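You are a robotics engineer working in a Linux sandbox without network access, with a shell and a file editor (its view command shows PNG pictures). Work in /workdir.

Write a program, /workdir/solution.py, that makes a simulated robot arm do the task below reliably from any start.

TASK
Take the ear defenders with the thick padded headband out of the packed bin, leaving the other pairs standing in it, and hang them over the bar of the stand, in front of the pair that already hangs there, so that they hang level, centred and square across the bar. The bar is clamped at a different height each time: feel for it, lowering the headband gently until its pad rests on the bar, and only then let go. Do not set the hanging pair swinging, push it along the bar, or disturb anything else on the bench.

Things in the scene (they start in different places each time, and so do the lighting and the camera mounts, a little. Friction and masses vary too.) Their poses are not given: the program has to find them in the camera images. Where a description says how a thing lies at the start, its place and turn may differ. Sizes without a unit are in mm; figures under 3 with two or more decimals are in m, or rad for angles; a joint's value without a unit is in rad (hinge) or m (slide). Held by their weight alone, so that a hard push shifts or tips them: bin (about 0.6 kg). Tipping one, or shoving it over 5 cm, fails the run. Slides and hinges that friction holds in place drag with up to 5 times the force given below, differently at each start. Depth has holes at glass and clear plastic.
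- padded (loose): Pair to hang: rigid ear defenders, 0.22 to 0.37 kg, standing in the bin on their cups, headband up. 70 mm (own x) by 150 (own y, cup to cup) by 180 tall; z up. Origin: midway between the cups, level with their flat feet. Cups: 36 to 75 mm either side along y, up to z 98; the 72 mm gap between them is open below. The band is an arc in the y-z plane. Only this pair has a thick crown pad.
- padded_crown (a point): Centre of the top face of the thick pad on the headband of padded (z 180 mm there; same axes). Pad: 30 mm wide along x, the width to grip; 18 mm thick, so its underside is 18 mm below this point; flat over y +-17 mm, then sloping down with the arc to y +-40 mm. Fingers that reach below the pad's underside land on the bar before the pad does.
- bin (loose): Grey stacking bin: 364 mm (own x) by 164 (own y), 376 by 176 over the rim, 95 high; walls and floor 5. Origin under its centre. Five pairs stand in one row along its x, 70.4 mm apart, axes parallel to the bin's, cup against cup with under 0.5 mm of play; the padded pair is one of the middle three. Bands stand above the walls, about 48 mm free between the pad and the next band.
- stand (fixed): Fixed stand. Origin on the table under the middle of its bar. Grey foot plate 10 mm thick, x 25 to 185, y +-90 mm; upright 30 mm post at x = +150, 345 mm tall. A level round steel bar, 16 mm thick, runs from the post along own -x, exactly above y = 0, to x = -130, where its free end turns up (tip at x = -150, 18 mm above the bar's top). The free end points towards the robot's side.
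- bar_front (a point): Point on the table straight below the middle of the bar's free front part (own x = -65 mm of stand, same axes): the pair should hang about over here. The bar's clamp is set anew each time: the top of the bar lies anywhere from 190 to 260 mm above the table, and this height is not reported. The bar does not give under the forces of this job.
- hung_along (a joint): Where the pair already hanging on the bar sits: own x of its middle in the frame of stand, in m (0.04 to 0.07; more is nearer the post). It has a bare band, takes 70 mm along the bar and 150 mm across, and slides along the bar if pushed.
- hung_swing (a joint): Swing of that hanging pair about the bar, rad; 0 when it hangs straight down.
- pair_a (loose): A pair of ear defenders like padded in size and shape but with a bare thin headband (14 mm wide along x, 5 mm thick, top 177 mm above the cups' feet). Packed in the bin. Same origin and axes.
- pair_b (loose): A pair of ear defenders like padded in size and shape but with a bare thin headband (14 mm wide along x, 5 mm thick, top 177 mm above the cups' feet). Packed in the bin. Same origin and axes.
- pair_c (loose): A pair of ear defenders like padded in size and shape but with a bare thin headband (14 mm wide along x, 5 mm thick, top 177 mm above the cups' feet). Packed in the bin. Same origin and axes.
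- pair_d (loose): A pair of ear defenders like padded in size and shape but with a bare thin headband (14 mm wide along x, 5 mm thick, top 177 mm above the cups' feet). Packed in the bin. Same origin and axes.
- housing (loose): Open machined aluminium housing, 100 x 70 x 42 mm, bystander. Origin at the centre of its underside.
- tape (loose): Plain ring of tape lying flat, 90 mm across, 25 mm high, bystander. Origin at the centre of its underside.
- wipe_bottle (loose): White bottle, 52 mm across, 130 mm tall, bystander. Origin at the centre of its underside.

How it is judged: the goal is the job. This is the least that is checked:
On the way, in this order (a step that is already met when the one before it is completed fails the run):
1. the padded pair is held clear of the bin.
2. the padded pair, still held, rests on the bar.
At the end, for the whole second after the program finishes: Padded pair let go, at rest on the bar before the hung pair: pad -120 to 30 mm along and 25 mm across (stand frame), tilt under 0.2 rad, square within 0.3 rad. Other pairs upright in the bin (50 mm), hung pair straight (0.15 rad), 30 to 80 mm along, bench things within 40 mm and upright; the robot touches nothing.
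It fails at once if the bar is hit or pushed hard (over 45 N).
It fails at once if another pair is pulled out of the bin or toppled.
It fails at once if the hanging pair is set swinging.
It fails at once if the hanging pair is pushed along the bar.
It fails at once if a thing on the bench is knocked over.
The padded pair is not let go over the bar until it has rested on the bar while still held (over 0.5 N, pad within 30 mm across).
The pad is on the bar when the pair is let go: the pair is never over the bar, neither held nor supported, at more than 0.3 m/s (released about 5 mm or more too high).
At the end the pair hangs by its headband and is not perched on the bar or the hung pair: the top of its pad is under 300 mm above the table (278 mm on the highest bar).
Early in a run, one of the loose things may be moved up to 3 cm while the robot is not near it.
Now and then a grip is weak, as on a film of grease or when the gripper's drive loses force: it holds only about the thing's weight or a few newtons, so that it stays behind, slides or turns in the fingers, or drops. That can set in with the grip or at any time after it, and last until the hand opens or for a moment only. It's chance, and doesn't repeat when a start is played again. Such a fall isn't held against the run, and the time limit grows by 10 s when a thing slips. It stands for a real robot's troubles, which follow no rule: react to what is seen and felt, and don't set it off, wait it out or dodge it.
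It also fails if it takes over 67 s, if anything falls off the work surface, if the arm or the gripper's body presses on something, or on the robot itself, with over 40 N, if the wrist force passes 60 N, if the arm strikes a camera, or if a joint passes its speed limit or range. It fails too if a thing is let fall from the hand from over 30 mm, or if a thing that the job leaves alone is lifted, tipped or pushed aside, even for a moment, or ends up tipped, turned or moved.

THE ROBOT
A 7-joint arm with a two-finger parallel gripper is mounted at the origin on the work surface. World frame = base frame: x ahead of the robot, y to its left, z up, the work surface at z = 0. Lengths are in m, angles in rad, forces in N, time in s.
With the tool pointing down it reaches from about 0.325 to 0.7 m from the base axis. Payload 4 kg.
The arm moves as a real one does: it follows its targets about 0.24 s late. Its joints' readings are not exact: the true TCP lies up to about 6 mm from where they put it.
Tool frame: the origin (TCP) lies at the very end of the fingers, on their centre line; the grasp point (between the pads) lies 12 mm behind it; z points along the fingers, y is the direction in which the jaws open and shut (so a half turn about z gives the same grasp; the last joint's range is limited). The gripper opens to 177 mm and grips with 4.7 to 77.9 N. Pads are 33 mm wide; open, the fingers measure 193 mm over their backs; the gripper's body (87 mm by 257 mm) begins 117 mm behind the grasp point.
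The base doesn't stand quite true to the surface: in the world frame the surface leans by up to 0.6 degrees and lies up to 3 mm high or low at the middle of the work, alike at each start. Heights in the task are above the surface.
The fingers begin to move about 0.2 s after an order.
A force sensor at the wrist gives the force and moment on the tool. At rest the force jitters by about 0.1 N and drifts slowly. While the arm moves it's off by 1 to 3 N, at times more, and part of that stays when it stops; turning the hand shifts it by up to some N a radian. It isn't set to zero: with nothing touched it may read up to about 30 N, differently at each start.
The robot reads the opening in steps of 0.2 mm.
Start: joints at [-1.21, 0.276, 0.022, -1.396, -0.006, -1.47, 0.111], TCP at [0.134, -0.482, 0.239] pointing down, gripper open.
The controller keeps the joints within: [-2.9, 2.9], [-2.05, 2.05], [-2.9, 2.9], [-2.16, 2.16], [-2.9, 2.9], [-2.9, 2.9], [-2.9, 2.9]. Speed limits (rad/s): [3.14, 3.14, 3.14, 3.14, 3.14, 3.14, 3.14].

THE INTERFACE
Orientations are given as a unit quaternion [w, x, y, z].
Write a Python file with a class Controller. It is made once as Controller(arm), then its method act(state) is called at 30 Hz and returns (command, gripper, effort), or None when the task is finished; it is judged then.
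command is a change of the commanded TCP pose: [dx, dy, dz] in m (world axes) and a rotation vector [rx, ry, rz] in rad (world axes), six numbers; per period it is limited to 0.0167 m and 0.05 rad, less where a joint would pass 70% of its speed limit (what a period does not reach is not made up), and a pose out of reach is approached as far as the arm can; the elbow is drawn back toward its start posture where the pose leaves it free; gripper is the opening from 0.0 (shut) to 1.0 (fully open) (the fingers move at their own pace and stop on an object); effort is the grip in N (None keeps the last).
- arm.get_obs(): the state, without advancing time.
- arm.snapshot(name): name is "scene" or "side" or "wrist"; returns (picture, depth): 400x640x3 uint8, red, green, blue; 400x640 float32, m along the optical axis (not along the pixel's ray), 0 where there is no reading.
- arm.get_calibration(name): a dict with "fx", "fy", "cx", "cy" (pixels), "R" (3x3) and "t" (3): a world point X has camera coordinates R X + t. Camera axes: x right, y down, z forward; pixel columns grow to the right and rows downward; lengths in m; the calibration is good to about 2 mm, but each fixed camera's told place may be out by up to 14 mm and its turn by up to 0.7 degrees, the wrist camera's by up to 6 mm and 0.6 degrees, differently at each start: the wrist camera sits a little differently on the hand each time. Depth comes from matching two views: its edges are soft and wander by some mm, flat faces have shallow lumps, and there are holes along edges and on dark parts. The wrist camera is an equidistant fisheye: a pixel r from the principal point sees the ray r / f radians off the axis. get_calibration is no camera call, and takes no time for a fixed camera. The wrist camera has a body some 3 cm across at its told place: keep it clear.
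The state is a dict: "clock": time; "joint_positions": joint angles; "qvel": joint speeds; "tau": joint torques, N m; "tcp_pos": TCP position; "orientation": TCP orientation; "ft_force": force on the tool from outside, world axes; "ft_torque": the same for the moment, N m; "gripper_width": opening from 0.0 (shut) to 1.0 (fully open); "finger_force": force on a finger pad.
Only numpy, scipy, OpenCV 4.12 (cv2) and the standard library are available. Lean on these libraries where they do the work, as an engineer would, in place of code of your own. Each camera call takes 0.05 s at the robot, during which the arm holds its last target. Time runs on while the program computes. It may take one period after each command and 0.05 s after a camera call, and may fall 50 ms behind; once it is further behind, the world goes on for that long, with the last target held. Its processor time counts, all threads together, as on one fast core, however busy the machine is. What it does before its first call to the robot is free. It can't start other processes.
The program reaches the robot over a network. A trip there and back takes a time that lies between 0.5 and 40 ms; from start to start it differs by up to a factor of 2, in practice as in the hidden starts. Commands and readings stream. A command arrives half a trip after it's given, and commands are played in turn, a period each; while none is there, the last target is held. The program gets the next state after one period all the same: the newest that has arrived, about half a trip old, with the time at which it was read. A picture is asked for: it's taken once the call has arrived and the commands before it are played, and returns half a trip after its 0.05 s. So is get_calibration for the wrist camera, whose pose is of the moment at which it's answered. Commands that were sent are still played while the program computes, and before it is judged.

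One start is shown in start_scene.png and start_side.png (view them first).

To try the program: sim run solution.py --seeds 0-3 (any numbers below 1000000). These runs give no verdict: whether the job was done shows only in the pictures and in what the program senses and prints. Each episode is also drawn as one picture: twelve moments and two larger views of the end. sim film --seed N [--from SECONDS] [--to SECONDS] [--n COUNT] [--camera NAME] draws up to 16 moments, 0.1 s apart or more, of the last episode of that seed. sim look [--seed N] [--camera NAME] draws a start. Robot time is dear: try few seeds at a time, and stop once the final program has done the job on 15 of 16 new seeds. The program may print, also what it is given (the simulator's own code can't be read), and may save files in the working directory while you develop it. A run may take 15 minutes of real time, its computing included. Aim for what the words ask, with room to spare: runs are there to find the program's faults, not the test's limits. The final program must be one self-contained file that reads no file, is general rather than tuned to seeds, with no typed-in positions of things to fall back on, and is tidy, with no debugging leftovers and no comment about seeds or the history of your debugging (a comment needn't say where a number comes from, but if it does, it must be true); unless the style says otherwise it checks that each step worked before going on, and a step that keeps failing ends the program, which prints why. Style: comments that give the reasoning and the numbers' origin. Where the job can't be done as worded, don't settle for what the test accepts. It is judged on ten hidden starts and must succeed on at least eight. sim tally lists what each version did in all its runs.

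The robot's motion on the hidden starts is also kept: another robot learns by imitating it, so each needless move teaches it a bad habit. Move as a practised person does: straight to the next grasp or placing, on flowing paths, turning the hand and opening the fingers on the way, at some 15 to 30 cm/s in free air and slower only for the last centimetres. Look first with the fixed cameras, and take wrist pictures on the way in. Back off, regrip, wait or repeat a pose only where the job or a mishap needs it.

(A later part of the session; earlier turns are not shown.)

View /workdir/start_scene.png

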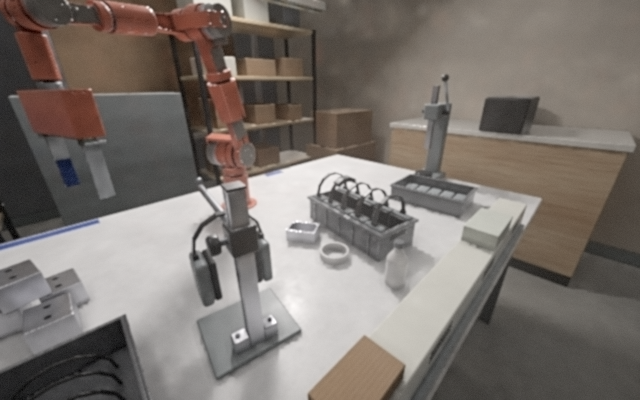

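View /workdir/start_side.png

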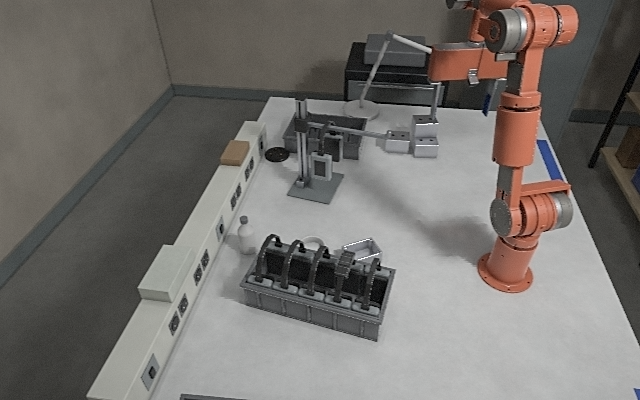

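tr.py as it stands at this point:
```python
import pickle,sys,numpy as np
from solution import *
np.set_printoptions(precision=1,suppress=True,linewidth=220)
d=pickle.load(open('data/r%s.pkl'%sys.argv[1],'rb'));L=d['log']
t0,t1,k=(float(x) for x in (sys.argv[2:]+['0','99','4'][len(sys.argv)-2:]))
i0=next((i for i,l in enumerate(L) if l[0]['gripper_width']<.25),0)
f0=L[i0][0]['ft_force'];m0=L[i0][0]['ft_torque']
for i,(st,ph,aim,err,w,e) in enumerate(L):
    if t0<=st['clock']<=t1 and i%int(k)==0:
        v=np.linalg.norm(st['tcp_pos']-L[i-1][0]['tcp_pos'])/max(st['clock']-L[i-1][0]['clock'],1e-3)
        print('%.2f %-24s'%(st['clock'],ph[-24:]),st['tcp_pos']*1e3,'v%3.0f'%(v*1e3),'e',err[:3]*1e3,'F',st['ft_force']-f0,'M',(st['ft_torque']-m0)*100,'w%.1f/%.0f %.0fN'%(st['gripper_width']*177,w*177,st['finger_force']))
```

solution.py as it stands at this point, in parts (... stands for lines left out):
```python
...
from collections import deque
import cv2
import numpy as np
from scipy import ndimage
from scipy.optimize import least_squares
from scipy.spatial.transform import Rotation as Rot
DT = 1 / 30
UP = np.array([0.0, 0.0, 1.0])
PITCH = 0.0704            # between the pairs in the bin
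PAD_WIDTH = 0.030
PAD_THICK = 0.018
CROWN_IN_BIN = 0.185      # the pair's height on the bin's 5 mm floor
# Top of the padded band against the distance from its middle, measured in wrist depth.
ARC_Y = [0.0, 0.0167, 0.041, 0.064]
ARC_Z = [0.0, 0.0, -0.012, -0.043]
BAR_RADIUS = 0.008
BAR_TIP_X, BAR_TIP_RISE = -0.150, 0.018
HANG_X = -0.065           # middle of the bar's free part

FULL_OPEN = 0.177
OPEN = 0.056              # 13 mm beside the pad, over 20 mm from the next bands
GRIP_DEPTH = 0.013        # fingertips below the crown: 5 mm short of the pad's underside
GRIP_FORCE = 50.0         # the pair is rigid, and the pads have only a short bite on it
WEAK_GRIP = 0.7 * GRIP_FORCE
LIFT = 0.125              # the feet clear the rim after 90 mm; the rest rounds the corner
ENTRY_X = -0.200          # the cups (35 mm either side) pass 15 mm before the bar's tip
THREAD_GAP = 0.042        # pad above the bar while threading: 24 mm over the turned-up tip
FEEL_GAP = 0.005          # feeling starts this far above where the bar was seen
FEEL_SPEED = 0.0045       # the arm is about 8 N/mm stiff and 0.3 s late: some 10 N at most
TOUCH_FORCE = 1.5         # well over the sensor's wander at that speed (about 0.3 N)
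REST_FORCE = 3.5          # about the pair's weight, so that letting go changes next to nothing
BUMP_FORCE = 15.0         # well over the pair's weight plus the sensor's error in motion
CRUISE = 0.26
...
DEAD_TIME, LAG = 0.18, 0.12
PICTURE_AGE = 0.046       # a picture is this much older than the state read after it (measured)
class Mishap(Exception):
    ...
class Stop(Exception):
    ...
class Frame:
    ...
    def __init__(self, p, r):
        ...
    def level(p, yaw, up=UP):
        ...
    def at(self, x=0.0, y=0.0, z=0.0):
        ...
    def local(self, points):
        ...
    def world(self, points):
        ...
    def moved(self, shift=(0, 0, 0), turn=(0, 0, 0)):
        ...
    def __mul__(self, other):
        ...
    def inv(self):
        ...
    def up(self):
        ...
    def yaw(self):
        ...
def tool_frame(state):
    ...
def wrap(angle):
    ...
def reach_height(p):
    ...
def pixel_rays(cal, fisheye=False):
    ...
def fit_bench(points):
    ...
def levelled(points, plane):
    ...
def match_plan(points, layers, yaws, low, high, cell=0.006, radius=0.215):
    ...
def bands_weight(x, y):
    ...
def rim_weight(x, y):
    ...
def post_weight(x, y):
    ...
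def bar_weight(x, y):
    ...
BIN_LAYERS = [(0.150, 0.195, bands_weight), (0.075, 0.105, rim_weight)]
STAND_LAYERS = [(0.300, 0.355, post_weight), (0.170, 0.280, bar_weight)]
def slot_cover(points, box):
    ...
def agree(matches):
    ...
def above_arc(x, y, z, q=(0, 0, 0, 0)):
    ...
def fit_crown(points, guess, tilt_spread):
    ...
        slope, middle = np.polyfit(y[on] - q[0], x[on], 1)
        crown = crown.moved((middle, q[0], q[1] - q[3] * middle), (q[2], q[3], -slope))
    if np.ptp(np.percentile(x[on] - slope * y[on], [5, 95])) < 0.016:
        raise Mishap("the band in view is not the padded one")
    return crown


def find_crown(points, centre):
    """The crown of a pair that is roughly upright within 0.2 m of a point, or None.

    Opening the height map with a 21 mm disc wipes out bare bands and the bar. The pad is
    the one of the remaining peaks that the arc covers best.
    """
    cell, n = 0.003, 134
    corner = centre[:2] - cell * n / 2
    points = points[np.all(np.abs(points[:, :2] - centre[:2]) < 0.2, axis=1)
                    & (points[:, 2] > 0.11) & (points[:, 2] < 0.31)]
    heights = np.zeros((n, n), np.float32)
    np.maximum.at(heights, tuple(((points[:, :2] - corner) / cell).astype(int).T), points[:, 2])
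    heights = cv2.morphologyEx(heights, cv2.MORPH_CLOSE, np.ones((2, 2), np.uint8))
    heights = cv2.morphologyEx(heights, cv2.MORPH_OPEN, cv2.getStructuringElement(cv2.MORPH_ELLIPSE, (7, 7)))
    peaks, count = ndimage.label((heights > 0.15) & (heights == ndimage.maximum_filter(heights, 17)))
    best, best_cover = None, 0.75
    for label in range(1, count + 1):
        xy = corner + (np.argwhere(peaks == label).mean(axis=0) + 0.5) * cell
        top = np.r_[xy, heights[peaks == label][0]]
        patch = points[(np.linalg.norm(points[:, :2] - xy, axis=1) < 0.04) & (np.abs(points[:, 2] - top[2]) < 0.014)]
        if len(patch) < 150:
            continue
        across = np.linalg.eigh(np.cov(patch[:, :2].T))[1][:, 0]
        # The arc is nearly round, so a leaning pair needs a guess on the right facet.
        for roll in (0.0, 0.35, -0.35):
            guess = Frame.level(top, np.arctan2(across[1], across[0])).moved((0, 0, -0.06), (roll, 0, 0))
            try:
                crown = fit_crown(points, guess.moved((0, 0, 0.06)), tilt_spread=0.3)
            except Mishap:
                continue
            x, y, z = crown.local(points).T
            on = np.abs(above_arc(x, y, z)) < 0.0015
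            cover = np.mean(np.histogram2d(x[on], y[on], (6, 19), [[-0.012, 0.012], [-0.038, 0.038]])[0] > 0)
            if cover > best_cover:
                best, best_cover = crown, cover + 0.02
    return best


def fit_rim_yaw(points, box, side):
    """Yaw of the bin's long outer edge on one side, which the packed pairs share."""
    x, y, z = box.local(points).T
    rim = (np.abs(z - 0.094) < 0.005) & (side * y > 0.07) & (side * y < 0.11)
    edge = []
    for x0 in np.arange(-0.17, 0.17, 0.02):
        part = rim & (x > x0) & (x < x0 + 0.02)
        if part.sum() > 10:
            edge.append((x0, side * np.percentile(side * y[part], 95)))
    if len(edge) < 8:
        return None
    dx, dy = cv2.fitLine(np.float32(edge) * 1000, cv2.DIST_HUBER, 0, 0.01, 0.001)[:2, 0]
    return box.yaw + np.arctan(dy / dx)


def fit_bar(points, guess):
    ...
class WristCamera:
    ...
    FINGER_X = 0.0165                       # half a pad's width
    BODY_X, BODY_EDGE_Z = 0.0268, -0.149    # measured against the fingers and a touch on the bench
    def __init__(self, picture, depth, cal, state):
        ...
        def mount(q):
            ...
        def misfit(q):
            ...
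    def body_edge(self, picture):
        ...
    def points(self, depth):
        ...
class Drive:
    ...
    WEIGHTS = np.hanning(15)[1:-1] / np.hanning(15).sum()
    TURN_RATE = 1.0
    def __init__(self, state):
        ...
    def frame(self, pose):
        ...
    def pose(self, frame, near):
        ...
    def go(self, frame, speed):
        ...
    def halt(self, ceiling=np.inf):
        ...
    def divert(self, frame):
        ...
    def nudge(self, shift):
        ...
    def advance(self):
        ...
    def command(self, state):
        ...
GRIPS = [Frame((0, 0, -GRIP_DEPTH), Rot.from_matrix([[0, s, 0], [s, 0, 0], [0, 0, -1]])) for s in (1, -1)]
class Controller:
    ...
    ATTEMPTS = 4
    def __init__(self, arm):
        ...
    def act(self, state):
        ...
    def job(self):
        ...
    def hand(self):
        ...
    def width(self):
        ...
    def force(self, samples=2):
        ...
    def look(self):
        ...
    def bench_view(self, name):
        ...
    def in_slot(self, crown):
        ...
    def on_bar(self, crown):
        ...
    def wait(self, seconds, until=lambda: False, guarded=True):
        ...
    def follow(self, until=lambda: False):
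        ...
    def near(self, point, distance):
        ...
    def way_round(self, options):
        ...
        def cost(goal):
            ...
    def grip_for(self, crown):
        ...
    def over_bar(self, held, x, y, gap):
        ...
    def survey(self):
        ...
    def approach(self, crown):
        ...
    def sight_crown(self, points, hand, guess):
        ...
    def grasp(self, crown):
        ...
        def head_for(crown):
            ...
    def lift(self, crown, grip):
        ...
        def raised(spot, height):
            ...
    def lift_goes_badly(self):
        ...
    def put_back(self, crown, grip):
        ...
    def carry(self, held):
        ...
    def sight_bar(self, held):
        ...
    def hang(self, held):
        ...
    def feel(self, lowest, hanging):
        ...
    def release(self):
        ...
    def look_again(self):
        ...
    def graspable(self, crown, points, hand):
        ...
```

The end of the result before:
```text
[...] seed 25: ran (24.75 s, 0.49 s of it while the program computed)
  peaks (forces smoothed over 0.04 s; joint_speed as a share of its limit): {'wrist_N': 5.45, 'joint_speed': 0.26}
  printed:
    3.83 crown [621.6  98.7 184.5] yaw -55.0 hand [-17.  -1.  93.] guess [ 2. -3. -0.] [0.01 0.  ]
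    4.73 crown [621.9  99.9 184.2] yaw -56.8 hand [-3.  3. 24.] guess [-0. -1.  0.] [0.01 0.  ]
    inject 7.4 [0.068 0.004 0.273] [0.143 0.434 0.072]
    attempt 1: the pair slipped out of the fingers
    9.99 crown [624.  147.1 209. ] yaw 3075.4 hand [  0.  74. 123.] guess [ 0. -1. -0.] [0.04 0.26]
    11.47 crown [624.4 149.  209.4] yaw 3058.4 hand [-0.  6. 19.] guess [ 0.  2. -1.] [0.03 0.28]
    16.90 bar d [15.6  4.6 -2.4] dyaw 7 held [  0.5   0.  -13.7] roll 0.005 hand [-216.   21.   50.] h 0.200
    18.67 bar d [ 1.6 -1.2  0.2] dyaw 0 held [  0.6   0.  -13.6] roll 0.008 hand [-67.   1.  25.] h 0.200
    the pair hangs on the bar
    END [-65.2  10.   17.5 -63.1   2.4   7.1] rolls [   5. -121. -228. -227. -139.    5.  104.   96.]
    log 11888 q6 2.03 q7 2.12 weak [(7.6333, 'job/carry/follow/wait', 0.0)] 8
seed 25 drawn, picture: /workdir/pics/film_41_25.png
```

```bash
cd /workdir; python3 tr.py 11888 19.6 24.8 2; sim film --seed 25 --from 20 --to 24.7 --n 16 --camera wrist
```

```text
19.60 ob/hang/feel/follow/wait [ 476.9 -348.   208.8] v  6 e [-1.9 -1.4  2.5] F [-0.3  0.  -2.4] M [ 8.1  1.7 -0.5] w29.7/0 50N
19.67 ob/hang/feel/follow/wait [ 476.9 -348.   208.4] v  6 e [-1.9 -1.4  2.5] F [-0.2  0.1 -2.4] M [10.1  0.3 -0.2] w29.7/0 50N
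19.73 ob/hang/feel/follow/wait [ 476.9 -348.   208. ] v  5 e [-1.9 -1.4  2.5] F [-0.   0.1 -2.5] M [ 8.8  1.9 -0.4] w29.7/0 50N
19.80 ob/hang/feel/follow/wait [ 476.9 -348.   207.7] v  5 e [-1.9 -1.4  2.4] F [-0.3  0.4 -2.5] M [ 8.1  0.7 -0.6] w29.7/0 50N
19.87 ob/hang/feel/follow/wait [ 476.9 -348.   207.3] v  5 e [-1.9 -1.4  2.4] F [-0.3  0.5 -2.6] M [8.7 0.8 1.2] w29.7/0 50N
19.93 ob/hang/feel/follow/wait [ 476.9 -348.   207. ] v  5 e [-1.9 -1.4  2.4] F [-0.1  0.4 -2.6] M [8.  2.2 0.2] w29.7/0 50N
20.00 ob/hang/feel/follow/wait [ 476.9 -348.   206.6] v  5 e [-1.9 -1.4  2.4] F [-0.2  0.3 -2.8] M [7.8 1.1 0.5] w29.7/0 50N
20.07 ob/hang/feel/follow/wait [ 476.9 -348.   206.3] v  5 e [-1.9 -1.4  2.4] F [ 0.1  0.2 -2.8] M [7.7 0.2 0.6] w29.7/0 50N
20.13 ob/hang/feel/follow/wait [ 476.9 -348.   205.9] v  5 e [-2.  -1.4  2.4] F [ 0.1 -0.  -2.5] M [10.2  2.2 -0.4] w29.7/0 50N
20.20 ob/hang/feel/follow/wait [ 476.9 -348.   205.6] v  5 e [-2.  -1.4  2.4] F [ 0.1 -0.  -2.7] M [ 9.4  1.9 -0.4] w29.7/0 50N
20.27 ob/hang/feel/follow/wait [ 476.9 -348.   205.3] v  5 e [-2.  -1.4  2.3] F [ 0.3 -0.  -2.7] M [8.  2.6 0.2] w29.7/0 50N
20.33 ob/hang/feel/follow/wait [ 476.9 -348.   205. ] v  5 e [-2.  -1.4  2.3] F [-0.  -0.  -2.9] M [ 7.4  2.1 -0.8] w29.7/0 50N
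20.40 ob/hang/feel/follow/wait [ 476.9 -348.   204.8] v  1 e [-2.  -1.4  2.3] F [-0.1  0.3 -1.2] M [16.3  5.9  0.3] w29.7/0 50N
20.47 job/hang/feel/wait       [ 476.9 -348.   204.7] v  1 e [-2.  -1.4  2.3] F [-0.4  0.8  1.1] M [27.1 16.8 -0.1] w29.7/0 50N
20.53 job/hang/feel/wait       [ 476.9 -348.   204.7] v  1 e [-2.  -1.4  2.3] F [-0.7  1.3  3.3] M [38.9 28.9 -1.9] w29.7/0 50N
20.60 job/hang/feel/wait       [ 476.9 -348.1  204.6] v  0 e [-2.  -1.4  2.3] F [-0.9  1.4  4.2] M [44.4 35.8  0.4] w29.7/0 50N
20.67 job/hang/feel/wait       [ 477.  -348.1  204.6] v  0 e [-2.  -1.4  2.3] F [-1.   1.6  4.8] M [47.1 38.7 -0.7] w29.7/0 50N
20.73 job/hang/feel/wait       [ 477.  -348.1  204.6] v  1 e [-2.  -1.4  2.3] F [-1.2  1.7  5.4] M [51.8 42.3 -1.7] w29.7/0 50N
20.80 job/hang/feel/wait       [ 477.  -348.1  204.6] v  0 e [-2.  -1.4  2.3] F [-1.   1.4  4.8] M [45.  37.8 -0.4] w29.7/0 50N
20.87 job/hang/feel/wait       [ 477.  -348.1  204.6] v  0 e [-2.  -1.4  2.3] F [-0.7  1.   4. ] M [37.2 30.  -0.4] w29.7/0 50N
20.93 job/hang/feel/wait       [ 477.  -348.1  204.7] v  0 e [-2.  -1.4  2.3] F [-0.5  0.9  3.3] M [33.  23.5 -0.7] w29.7/0 50N
21.00 job/hang/feel/wait       [ 477.  -348.1  204.7] v  0 e [-2.  -1.4  2.3] F [-0.3  0.7  2.7] M [25.5 17.9 -0.2] w29.7/0 50N
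21.07 job/hang/feel/wait       [ 477.  -348.1  204.7] v  0 e [-2.  -1.4  2.3] F [-0.2  0.6  1.9] M [22.2 14.7 -1.7] w29.7/0 50N
21.13 job/hang/feel/wait       [ 477.  -348.1  204.7] v  0 e [-2.  -1.4  2.3] F [-0.1  0.4  1.2] M [18.  12.3  0.2] w29.7/0 50N
21.20 job/release              [ 477.  -348.1  204.7] v  0 e [-2.  -1.4  2.3] F [-0.2  0.2  0.6] M [16.3  8.6  0.7] w29.7/32 50N
21.27 job/release              [ 477.  -348.1  204.7] v  0 e [-2.  -1.4  2.3] F [-0.1  0.1 -0. ] M [13.   8.5 -0.5] w29.7/36 50N
21.33 job/release              [ 477.  -348.1  204.7] v  0 e [-2.  -1.4  2.3] F [-0.1  0.1 -0.7] M [11.4  8.2  0.8] w29.7/40 50N
21.40 job/release              [ 477.  -348.1  204.8] v  0 e [-2.  -1.4  2.3] F [-0.1 -0.  -1.3] M [10.1  6.   0.4] w29.7/44 50N
21.47 job/release              [ 477.1 -348.3  205. ] v  9 e [-2.  -1.4  2.3] F [ 0.4 -0.1  0.2] M [-0.8 -1.9  1. ] w31.6/48 0N
21.53 job/release              [ 477.1 -348.3  205.3] v  3 e [-2.  -1.4  2.3] F [ 0.1 -0.1  0.1] M [2.5 0.5 0.2] w35.3/52 0N
21.60 job/release              [ 477.2 -348.3  205.5] v  2 e [-2.  -1.4  2.3] F [0.1 0.  0.1] M [0.9 0.2 0.5] w39.1/56 0N
21.67 job/release/wait         [ 477.2 -348.3  205.5] v  1 e [-2.  -1.4  2.3] F [ 0.1 -0.1 -0. ] M [ 1.4  0.4 -0.2] w43.1/56 0N
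21.73 job/release/wait         [ 477.3 -348.3  205.6] v  1 e [-2.  -1.4  2.3] F [ 0.2 -0.2  0. ] M [1.8 0.3 1.4] w47.1/56 0N
21.80 job/release/wait         [ 477.3 -348.3  205.6] v  1 e [-2.  -1.4  2.3] F [ 0.1 -0.2  0.1] M [0.2 0.9 1.6] w51.1/56 0N
21.87 job/release/wait         [ 477.4 -348.3  205.6] v  1 e [-1.9 -1.4  2.3] F [ 0.2 -0.3 -0. ] M [ 0.4 -1.9  0.1] w54.5/56 0N
21.93 job/release/wait         [ 476.7 -347.8  205.8] v 19 e [-2.  -1.4  2.3] F [ 0.3 -0.2 -0.3] M [-0.5 -2.6  0.7] w55.6/56 0N
22.00 job/release/wait         [ 475.8 -347.2  206.9] v 28 e [-2.  -1.4  2.3] F [-0.2  0.2 -0.6] M [1.1 1.3 0.4] w55.8/56 0N
22.07 job/release/wait         [ 476.  -347.3  210.6] v 64 e [-2.  -1.4  2.2] F [-0.1 -0.  -0.8] M [ 0.6 -0.5  1.8] w56.0/56 0N
22.13 job/release/wait         [ 476.4 -347.6  216. ] v 86 e [-2.  -1.3  2.2] F [-0.3  0.2 -0.4] M [1.8 0.7 0.1] w56.0/56 0N
22.20 job/release/wait         [ 476.8 -347.8  222.5] v100 e [-2.  -1.3  2.3] F [ 0.3 -0.4  0.1] M [ 0.7 -0.2  1.4] w56.0/56 0N
22.27 job/release/wait         [ 477.1 -348.   229.5] v107 e [-2.  -1.3  2.3] F [-0.4 -0.3 -0.1] M [ 1.7 -2.4 -0.1] w56.0/56 0N
22.33 job/release/wait         [ 477.4 -348.1  236.7] v108 e [-2.  -1.3  2.3] F [-0.1 -0.2 -0.1] M [2.3 0.2 1.7] w56.0/56 0N
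22.40 job/release/wait         [ 477.6 -348.3  243.5] v 98 e [-2.  -1.3  2.3] F [-0.2 -0.1  0.4] M [0.2 0.1 1.1] w56.0/56 0N
22.47 job/release/wait         [ 477.7 -348.3  249.1] v 80 e [-2.  -1.3  2.3] F [0.  0.6 0.3] M [0.3 0.2 0.2] w56.0/56 0N
22.53 job/release/wait         [ 477.7 -348.3  253.3] v 58 e [-2.  -1.3  2.3] F [-0.   0.2  1. ] M [ 0.4 -0.1  0.4] w56.0/56 0N
22.60 look                     [ 477.7 -348.2  256.1] v 37 e [-2.  -1.4  2.3] F [-0.3  0.2  1.2] M [0.3 2.2 1. ] w56.0/56 0N
22.79 look                     [ 477.5 -348.1  259.5] v 11 e [-2.  -1.3  2.3] F [-0.1 -0.2  0.4] M [ 2.  -0.8  2. ] w56.0/56 0N
22.99 look                     [ 477.5 -348.1  260.2] v  2 e [-2.  -1.3  2.2] F [0.  0.1 0.3] M [1.2 0.6 1.1] w56.0/56 0N
23.18 look                     [ 477.5 -348.1  260.4] v  0 e [-2.  -1.3  2.2] F [ 0.1 -0.   0.1] M [0.3 1.4 1. ] w56.0/56 0N
picture: /workdir/pics/part_1_25.png
```

View /workdir/pics/part_1_25.png

```bash
cd /workdir; cat > an13.py <<'E'
import pickle,sys,time,numpy as np
from solution import *
np.set_printoptions(precision=1,suppress=True,linewidth=220)
d=pickle.load(open('data/r%s.pkl'%sys.argv[1],'rb'));P=d['pics'];bar=Frame(d['bar'][0],Rot.from_quat(d['bar'][1]))
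cam=WristCamera(*P[0][1],d['cals']['wrist'],P[0][3]);ims=[]
for p in P[-12:]:
    h=tool_frame(p[3]);T=cam.points(p[1][1]);W=h.world(T)
    c=bar.inv()*fit_crown(W,bar.moved((-.065,0,.018)),.1) if 'sight' not in p[4] else bar
    print(p[3]['clock'],p[4],c.p*1e3,c.r.as_rotvec()*1e3,bar.local(h.p)*1e3)
    ims.append(cv2.resize(p[1][0][110:280,220:420,::-1],None,fx=2,fy=2))
cv2.imwrite('pics/a.png',np.vstack([np.hstack(ims[i:i+4]) for i in(0,4,8)]))
E
python3 an13.py 11888
```

View /workdir/pics/a.png

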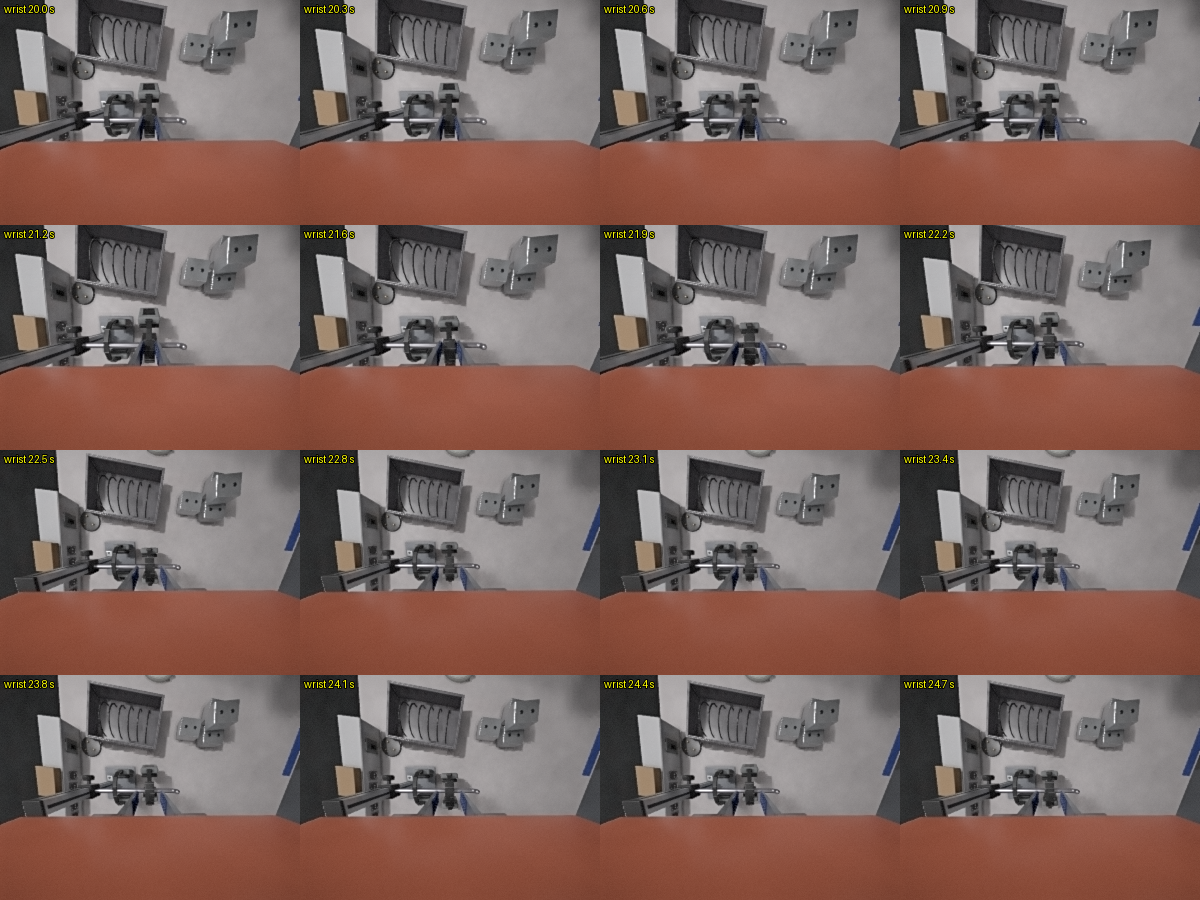

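```text
Traceback (most recent call last):
  File "/workdir/an13.py", line 8, in <module>
    c=bar.inv()*fit_crown(W,bar.moved((-.065,0,.018)),.1) if 'sight' not in p[4] else bar
                ~~~~~~~~~^^^^^^^^^^^^^^^^^^^^^^^^^^^^^^^^
  File "/workdir/solution.py", line 235, in fit_crown
    raise Mishap("the pad is not where it was expected")
solution.Mishap: the pad is not where it was expected
```

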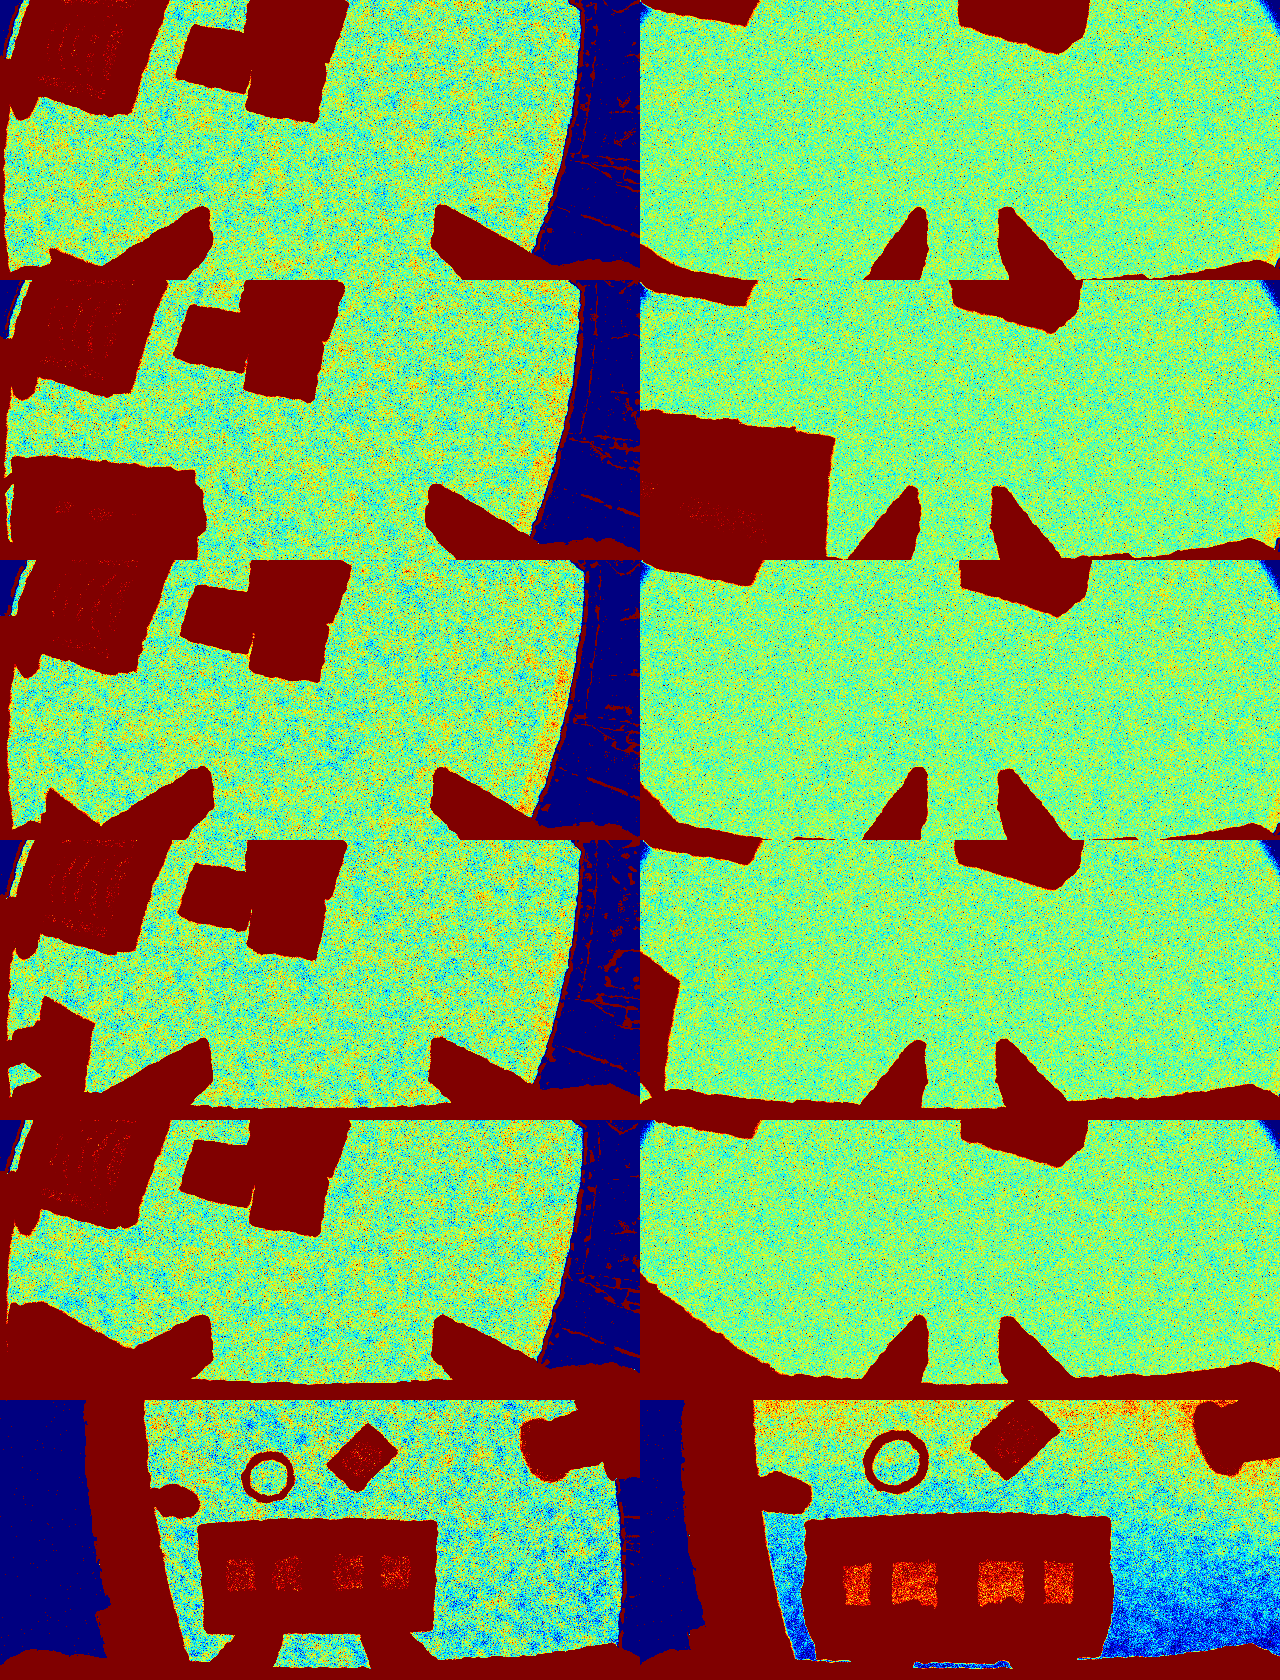

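```bash
cd /workdir; python3 - <<'E'
s=open('solution.py').read()
def rep(a,b):
    global s
    assert s.count(a)==1,a
    s=s.replace(a,b)
rep("def find_crown(points, centre):",'''def likeness(points, crown):
    """How well the pair's shape is borne out at this pose: 0.5 or less is wrong, 1 ideal."""
    x, y, z = crown.local(points[np.linalg.norm(points - crown.p, axis=1) < 0.12]).T

    def cover(on, x_range, y_range):
        bins = [np.arange(low, high + 0.001, 0.004) for low, high in (x_range, y_range)]
        return [np.mean(np.histogram2d(np.abs(x[on]), side * y[on], bins)[0] > 0) for side in (1, -1)]

    on_arc = np.abs(above_arc(x, y, z)) < 0.002
    pad = cover(on_arc, (0.008, 0.012), (0.0, 0.036))
    beyond_pad = cover(on_arc, (0.010, 0.014), (0.046, 0.058))
    cup_tops = cover(np.abs(z + 0.082) < 0.005, (0.018, 0.030), (0.044, 0.068))
    return 0.6 * np.mean(pad) + 0.4 * max(cup_tops) - 0.3 * max(beyond_pad)


def fit_leaning_crown(points, guess, tilt_spread):
    """(likeness, crown) for a pair whose roll is not known.

    The band is an arc of facets 0.46 rad apart around a centre some 65 mm below the
    crown, so it also fits a facet out. Only the pad's ends and the cups tell them apart.
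    """
    best = (0.0, None)
    for roll in (0.0, 0.46, -0.46, 0.23, -0.23):
        try:
            crown = fit_crown(points, guess.moved((0, 0, -0.065), (roll, 0, 0)).moved((0, 0, 0.065)), tilt_spread)
        except Mishap:
            continue
        score = likeness(points, crown)
        if score > best[0]:
            best = (score, crown)
        if score > SURE:
            break
    return best


def find_crown(points, centre):''')
a=s.index("        # The arc is nearly round, so a leaning");b=s.index("def fit_rim_yaw")
s=s[:a]+'''        found.append(fit_leaning_crown(points, Frame.level(top, np.arctan2(across[1], across[0])), 0.3))
    score, crown = max(found, key=lambda match: match[0])
    return crown if score > LIKELY else None


'''+s[b:]
rep("    best, best_cover = None, 0.75\n","    found = [(0.0, None)]\n")
rep("the one of the remaining peaks that the arc covers best.","the one of the remaining peaks that looks most like the pair.")
rep('''    points = points[np.all(np.abs(points[:, :2] - centre[:2]) < 0.2, axis=1)
                    & (points[:, 2] > 0.11) & (points[:, 2] < 0.31)]''','''    points = points[np.all(np.abs(points[:, :2] - centre[:2]) < 0.2, axis=1)
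                    & (points[:, 2] > 0.05) & (points[:, 2] < 0.31)]''')
rep("BAR_RADIUS = 0.008\n","LIKELY, SURE = 0.55, 0.8   # thresholds on likeness()\nBAR_RADIUS = 0.008\n")
open('solution.py','w').write(s)
E
cat > an14.py <<'E'
import pickle,sys,time,numpy as np
from solution import *
np.set_printoptions(precision=2,suppress=True,linewidth=220)
for n in sys.argv[1:]:
  d=pickle.load(open('data/r%s.pkl'%n,'rb'));P=d['pics'];bar=Frame(d['bar'][0],Rot.from_quat(d['bar'][1]))
  cam=WristCamera(*P[0][1],d['cals']['wrist'],P[0][3]);print(n)
  for p in P[3:-5]:
    h=tool_frame(p[3]);T=cam.points(p[1][1]);W=h.world(T)
    if 'sight_bar' in p[4]: g=h*GRIPS[0].inv()
    else: g=find_crown(W[T[:,2]>.01],h.p)
    if g is None: print(p[3]['clock'],p[4],None);continue
    o=[]
    for r in (0,.46,-.46,.23,-.23):
        try:
            c=fit_crown(W,g.moved((0,0,-.065),(r,0,0)).moved((0,0,.065)),.3);o.append('%.2f:%.2f'%(c.up[1],likeness(W,c)))
        except Mishap: o.append('-')
    print(p[3]['clock'],p[4][-28:],o)
E
python3 an14.py 11888 3978 10455 7756 23286
```

```text
11888
3.7667 job/approach/look ['-0.00:0.96', '0.39:0.32', '-0.40:0.28', '-0.00:0.98', '-0.01:0.96']
4.7333 job/grasp/look ['0.00:1.00', '0.40:0.29', '-0.40:0.34', '0.01:1.00', '-0.39:0.39']
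9.3333 job/look_again/look ['-0.43:0.53', '-0.59:0.07', '-0.34:0.53', '-0.45:0.50', '-0.35:0.51']
9.6667 job/look_again/look ['0.65:0.94', '0.90:0.41', '0.23:0.38', '0.66:0.97', '0.27:0.19']
9.9917 job/look_again/look ['0.62:0.93', '0.90:0.28', '0.21:0.26', '0.62:0.93', '0.27:0.39']
11.475 job/grasp/look None
16.9 rry/sight_bar/sight_bar/look ['-0.00:0.19', '0.43:1.00', '-0.43:0.02', '0.43:1.00', '-0.43:-0.02']
18.6667 ang/sight_bar/sight_bar/look ['0.00:0.23', '0.43:0.90', '-0.43:-0.04', '0.43:0.90', '-0.43:-0.04']
22.6667 job/release/look ['-0.09:0.98', '0.30:0.36', '-0.47:0.32', '-0.09:0.98', '-0.10:0.98']
22.7583 look ['-0.00:1.00', '0.39:0.37', '-0.39:0.28', '-0.00:1.00', '-0.01:1.00']
22.8583 look ['0.12:0.90', '0.48:0.42', '-0.28:0.30', '0.13:0.90', '0.12:0.90']
22.9583 look ['0.23:1.00', '0.57:0.28', '-0.18:0.23', '0.23:1.00', '0.14:0.90']
3978
4.4583 job/approach/look ['0.01:1.00', '0.36:0.32', '-0.41:0.27', '-0.00:1.00', '0.00:1.00']
5.475 job/grasp/look ['0.01:1.00', '0.40:0.28', '-0.39:0.28', '0.01:1.00', '0.01:1.00']
10.85 job/look_again/look None
11.1583 job/look_again/look None
11.4 job/look_again/look ['0.28:0.63', '-', '-0.11:0.49', '0.29:0.63', '-0.11:0.49']
12.6583 job/look_again/look ['0.30:0.90', '0.59:0.39', '-0.06:0.33', '0.30:0.90', '0.00:0.39']
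13.0083 job/look_again/look ['0.31:0.88', '0.59:0.44', '-0.05:0.38', '0.31:0.88', '0.31:0.88']
14.3 job/grasp/look ['0.31:1.00', '0.62:0.36', '-0.06:0.28', '0.31:1.00', '0.31:1.00']
17.675 rry/sight_bar/sight_bar/look ['0.00:0.88', '0.40:0.23', '-0.39:0.33', '0.00:0.88', '-0.39:0.33']
19.4583 ang/sight_bar/sight_bar/look ['0.01:0.88', '0.39:0.20', '-0.39:0.26', '0.01:0.88', '-0.39:0.33']
23.275 job/release/look ['-0.02:1.00', '0.37:0.29', '-0.42:0.32', '-0.01:1.00', '-0.02:1.00']
23.4417 look ['0.00:1.00', '0.39:0.31', '-0.41:0.36', '-0.00:1.00', '-0.00:1.00']
23.55 look ['-0.01:1.00', '0.38:0.31', '-0.39:0.31', '-0.01:1.00', '-0.01:1.00']
23.6583 look ['-0.00:1.00', '0.39:0.39', '-0.39:0.27', '0.00:1.00', '-0.00:0.90']
10455
2.7083 job/approach/look ['0.00:1.00', '0.39:0.30', '-0.41:0.31', '-0.01:1.00', '0.01:1.00']
3.7167 job/grasp/look ['-0.01:1.00', '0.38:0.31', '-0.41:0.28', '-0.01:1.00', '-0.01:1.00']
10.2583 job/look_again/look ['-0.00:0.98', '0.38:0.33', '-0.41:0.32', '-0.01:0.98', '-0.01:1.00']
10.5 job/look_again/look ['0.01:1.00', '0.39:0.48', '-0.41:0.28', '0.01:1.00', '0.00:1.00']
12.0667 job/grasp/look ['0.00:1.00', '0.39:0.36', '-0.40:0.32', '-0.00:0.98', '-0.00:1.00']
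14.5167 rry/sight_bar/sight_bar/look ['0.00:0.98', '0.38:0.10', '-0.40:0.37', '0.00:0.98', '-0.17:0.84']
16.2667 ang/sight_bar/sight_bar/look ['0.00:0.98', '0.39:0.10', '-0.40:0.33', '-0.00:0.98', '-0.23:0.71']
19.675 job/release/look ['0.00:1.00', '0.38:0.31', '-0.39:0.32', '0.00:1.00', '-0.00:1.00']
19.7833 look ['-0.00:1.00', '0.38:0.36', '-0.41:0.30', '-0.00:1.00', '-0.00:1.00']
19.8917 look ['-0.00:1.00', '0.38:0.27', '-0.39:0.32', '-0.01:1.00', '-0.01:1.00']
20.0 look ['-0.01:1.00', '0.38:0.26', '-0.40:0.32', '-0.01:1.00', '-0.00:0.98']
7756
2.8667 job/approach/look ['-0.00:1.00', '0.40:0.31', '-0.41:0.37', '-0.01:1.00', '-0.41:0.32']
3.8333 job/grasp/look ['-0.00:0.98', '0.38:0.29', '-0.40:0.30', '-0.00:0.98', '-0.40:0.32']
8.8583 rry/sight_bar/sight_bar/look ['-0.00:1.00', '0.38:0.20', '-0.40:0.30', '-0.01:1.00', '-0.39:0.37']
10.625 ang/sight_bar/sight_bar/look ['0.01:1.00', '0.39:0.20', '-0.39:0.34', '0.00:1.00', '-0.39:0.37']
12.125 job/look_again/look ['0.00:1.00', '0.39:0.31', '-0.41:0.34', '-0.00:1.00', '-0.00:1.00']
12.55 job/look_again/look ['-0.05:1.00', '0.35:0.29', '-0.45:0.28', '-0.03:1.00', '-0.05:1.00']
12.9 job/look_again/look ['-0.00:1.00', '0.39:0.31', '-0.41:0.32', '-0.01:1.00', '-0.00:0.98']
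13.2417 job/look_again/look ['-0.04:1.00', '0.35:0.29', '-0.43:0.28', '-0.04:1.00', '-0.03:1.00']
14.1417 job/grasp/look ['-0.04:1.00', '0.35:0.31', '-0.42:0.26', '-0.03:1.00', '-0.04:1.00']
16.2083 ang/sight_bar/sight_bar/look ['0.01:1.00', '0.39:0.20', '-0.40:0.32', '0.00:1.00', '-0.39:0.30']
20.075 job/release/look ['-0.00:1.00', '0.38:0.38', '-0.41:0.32', '0.00:1.00', '-0.01:1.00']
20.175 look ['-0.01:1.00', '0.38:0.30', '-0.40:0.30', '-0.01:1.00', '-0.01:1.00']
20.275 look ['-0.01:1.00', '0.38:0.29', '-0.41:0.34', '-0.01:1.00', '-0.01:1.00']
20.375 look ['-0.01:1.00', '0.38:0.31', '-0.41:0.30', '-0.01:1.00', '-0.01:1.00']
23286
4.3083 job/approach/look ['-0.01:1.00', '0.35:0.32', '-0.40:0.28', '-0.01:0.98', '-0.01:1.00']
5.425 job/grasp/look ['-0.00:1.00', '0.38:0.41', '-0.40:0.32', '0.00:1.00', '-0.01:0.90']
11.225 rry/sight_bar/sight_bar/look ['-0.00:1.00', '0.38:0.23', '-0.39:0.28', '0.00:1.00', '-0.39:0.31']
12.8917 ang/sight_bar/sight_bar/look ['0.00:0.98', '0.39:0.23', '-0.39:0.32', '0.01:0.96', '-0.23:0.47']
16.0583 job/release/look ['-0.03:0.98', '0.36:0.26', '-0.42:0.30', '-0.03:0.98', '-0.03:0.98']
16.1583 look ['-0.02:0.98', '0.36:0.33', '-0.43:0.32', '-0.02:0.98', '-0.02:0.98']
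16.2583 look ['-0.01:1.00', '0.38:0.34', '-0.39:0.34', '-0.01:1.00', '-0.01:1.00']
16.3583 look ['0.00:0.98', '0.38:0.31', '-0.39:0.30', '-0.00:0.98', '-0.01:0.98']
```

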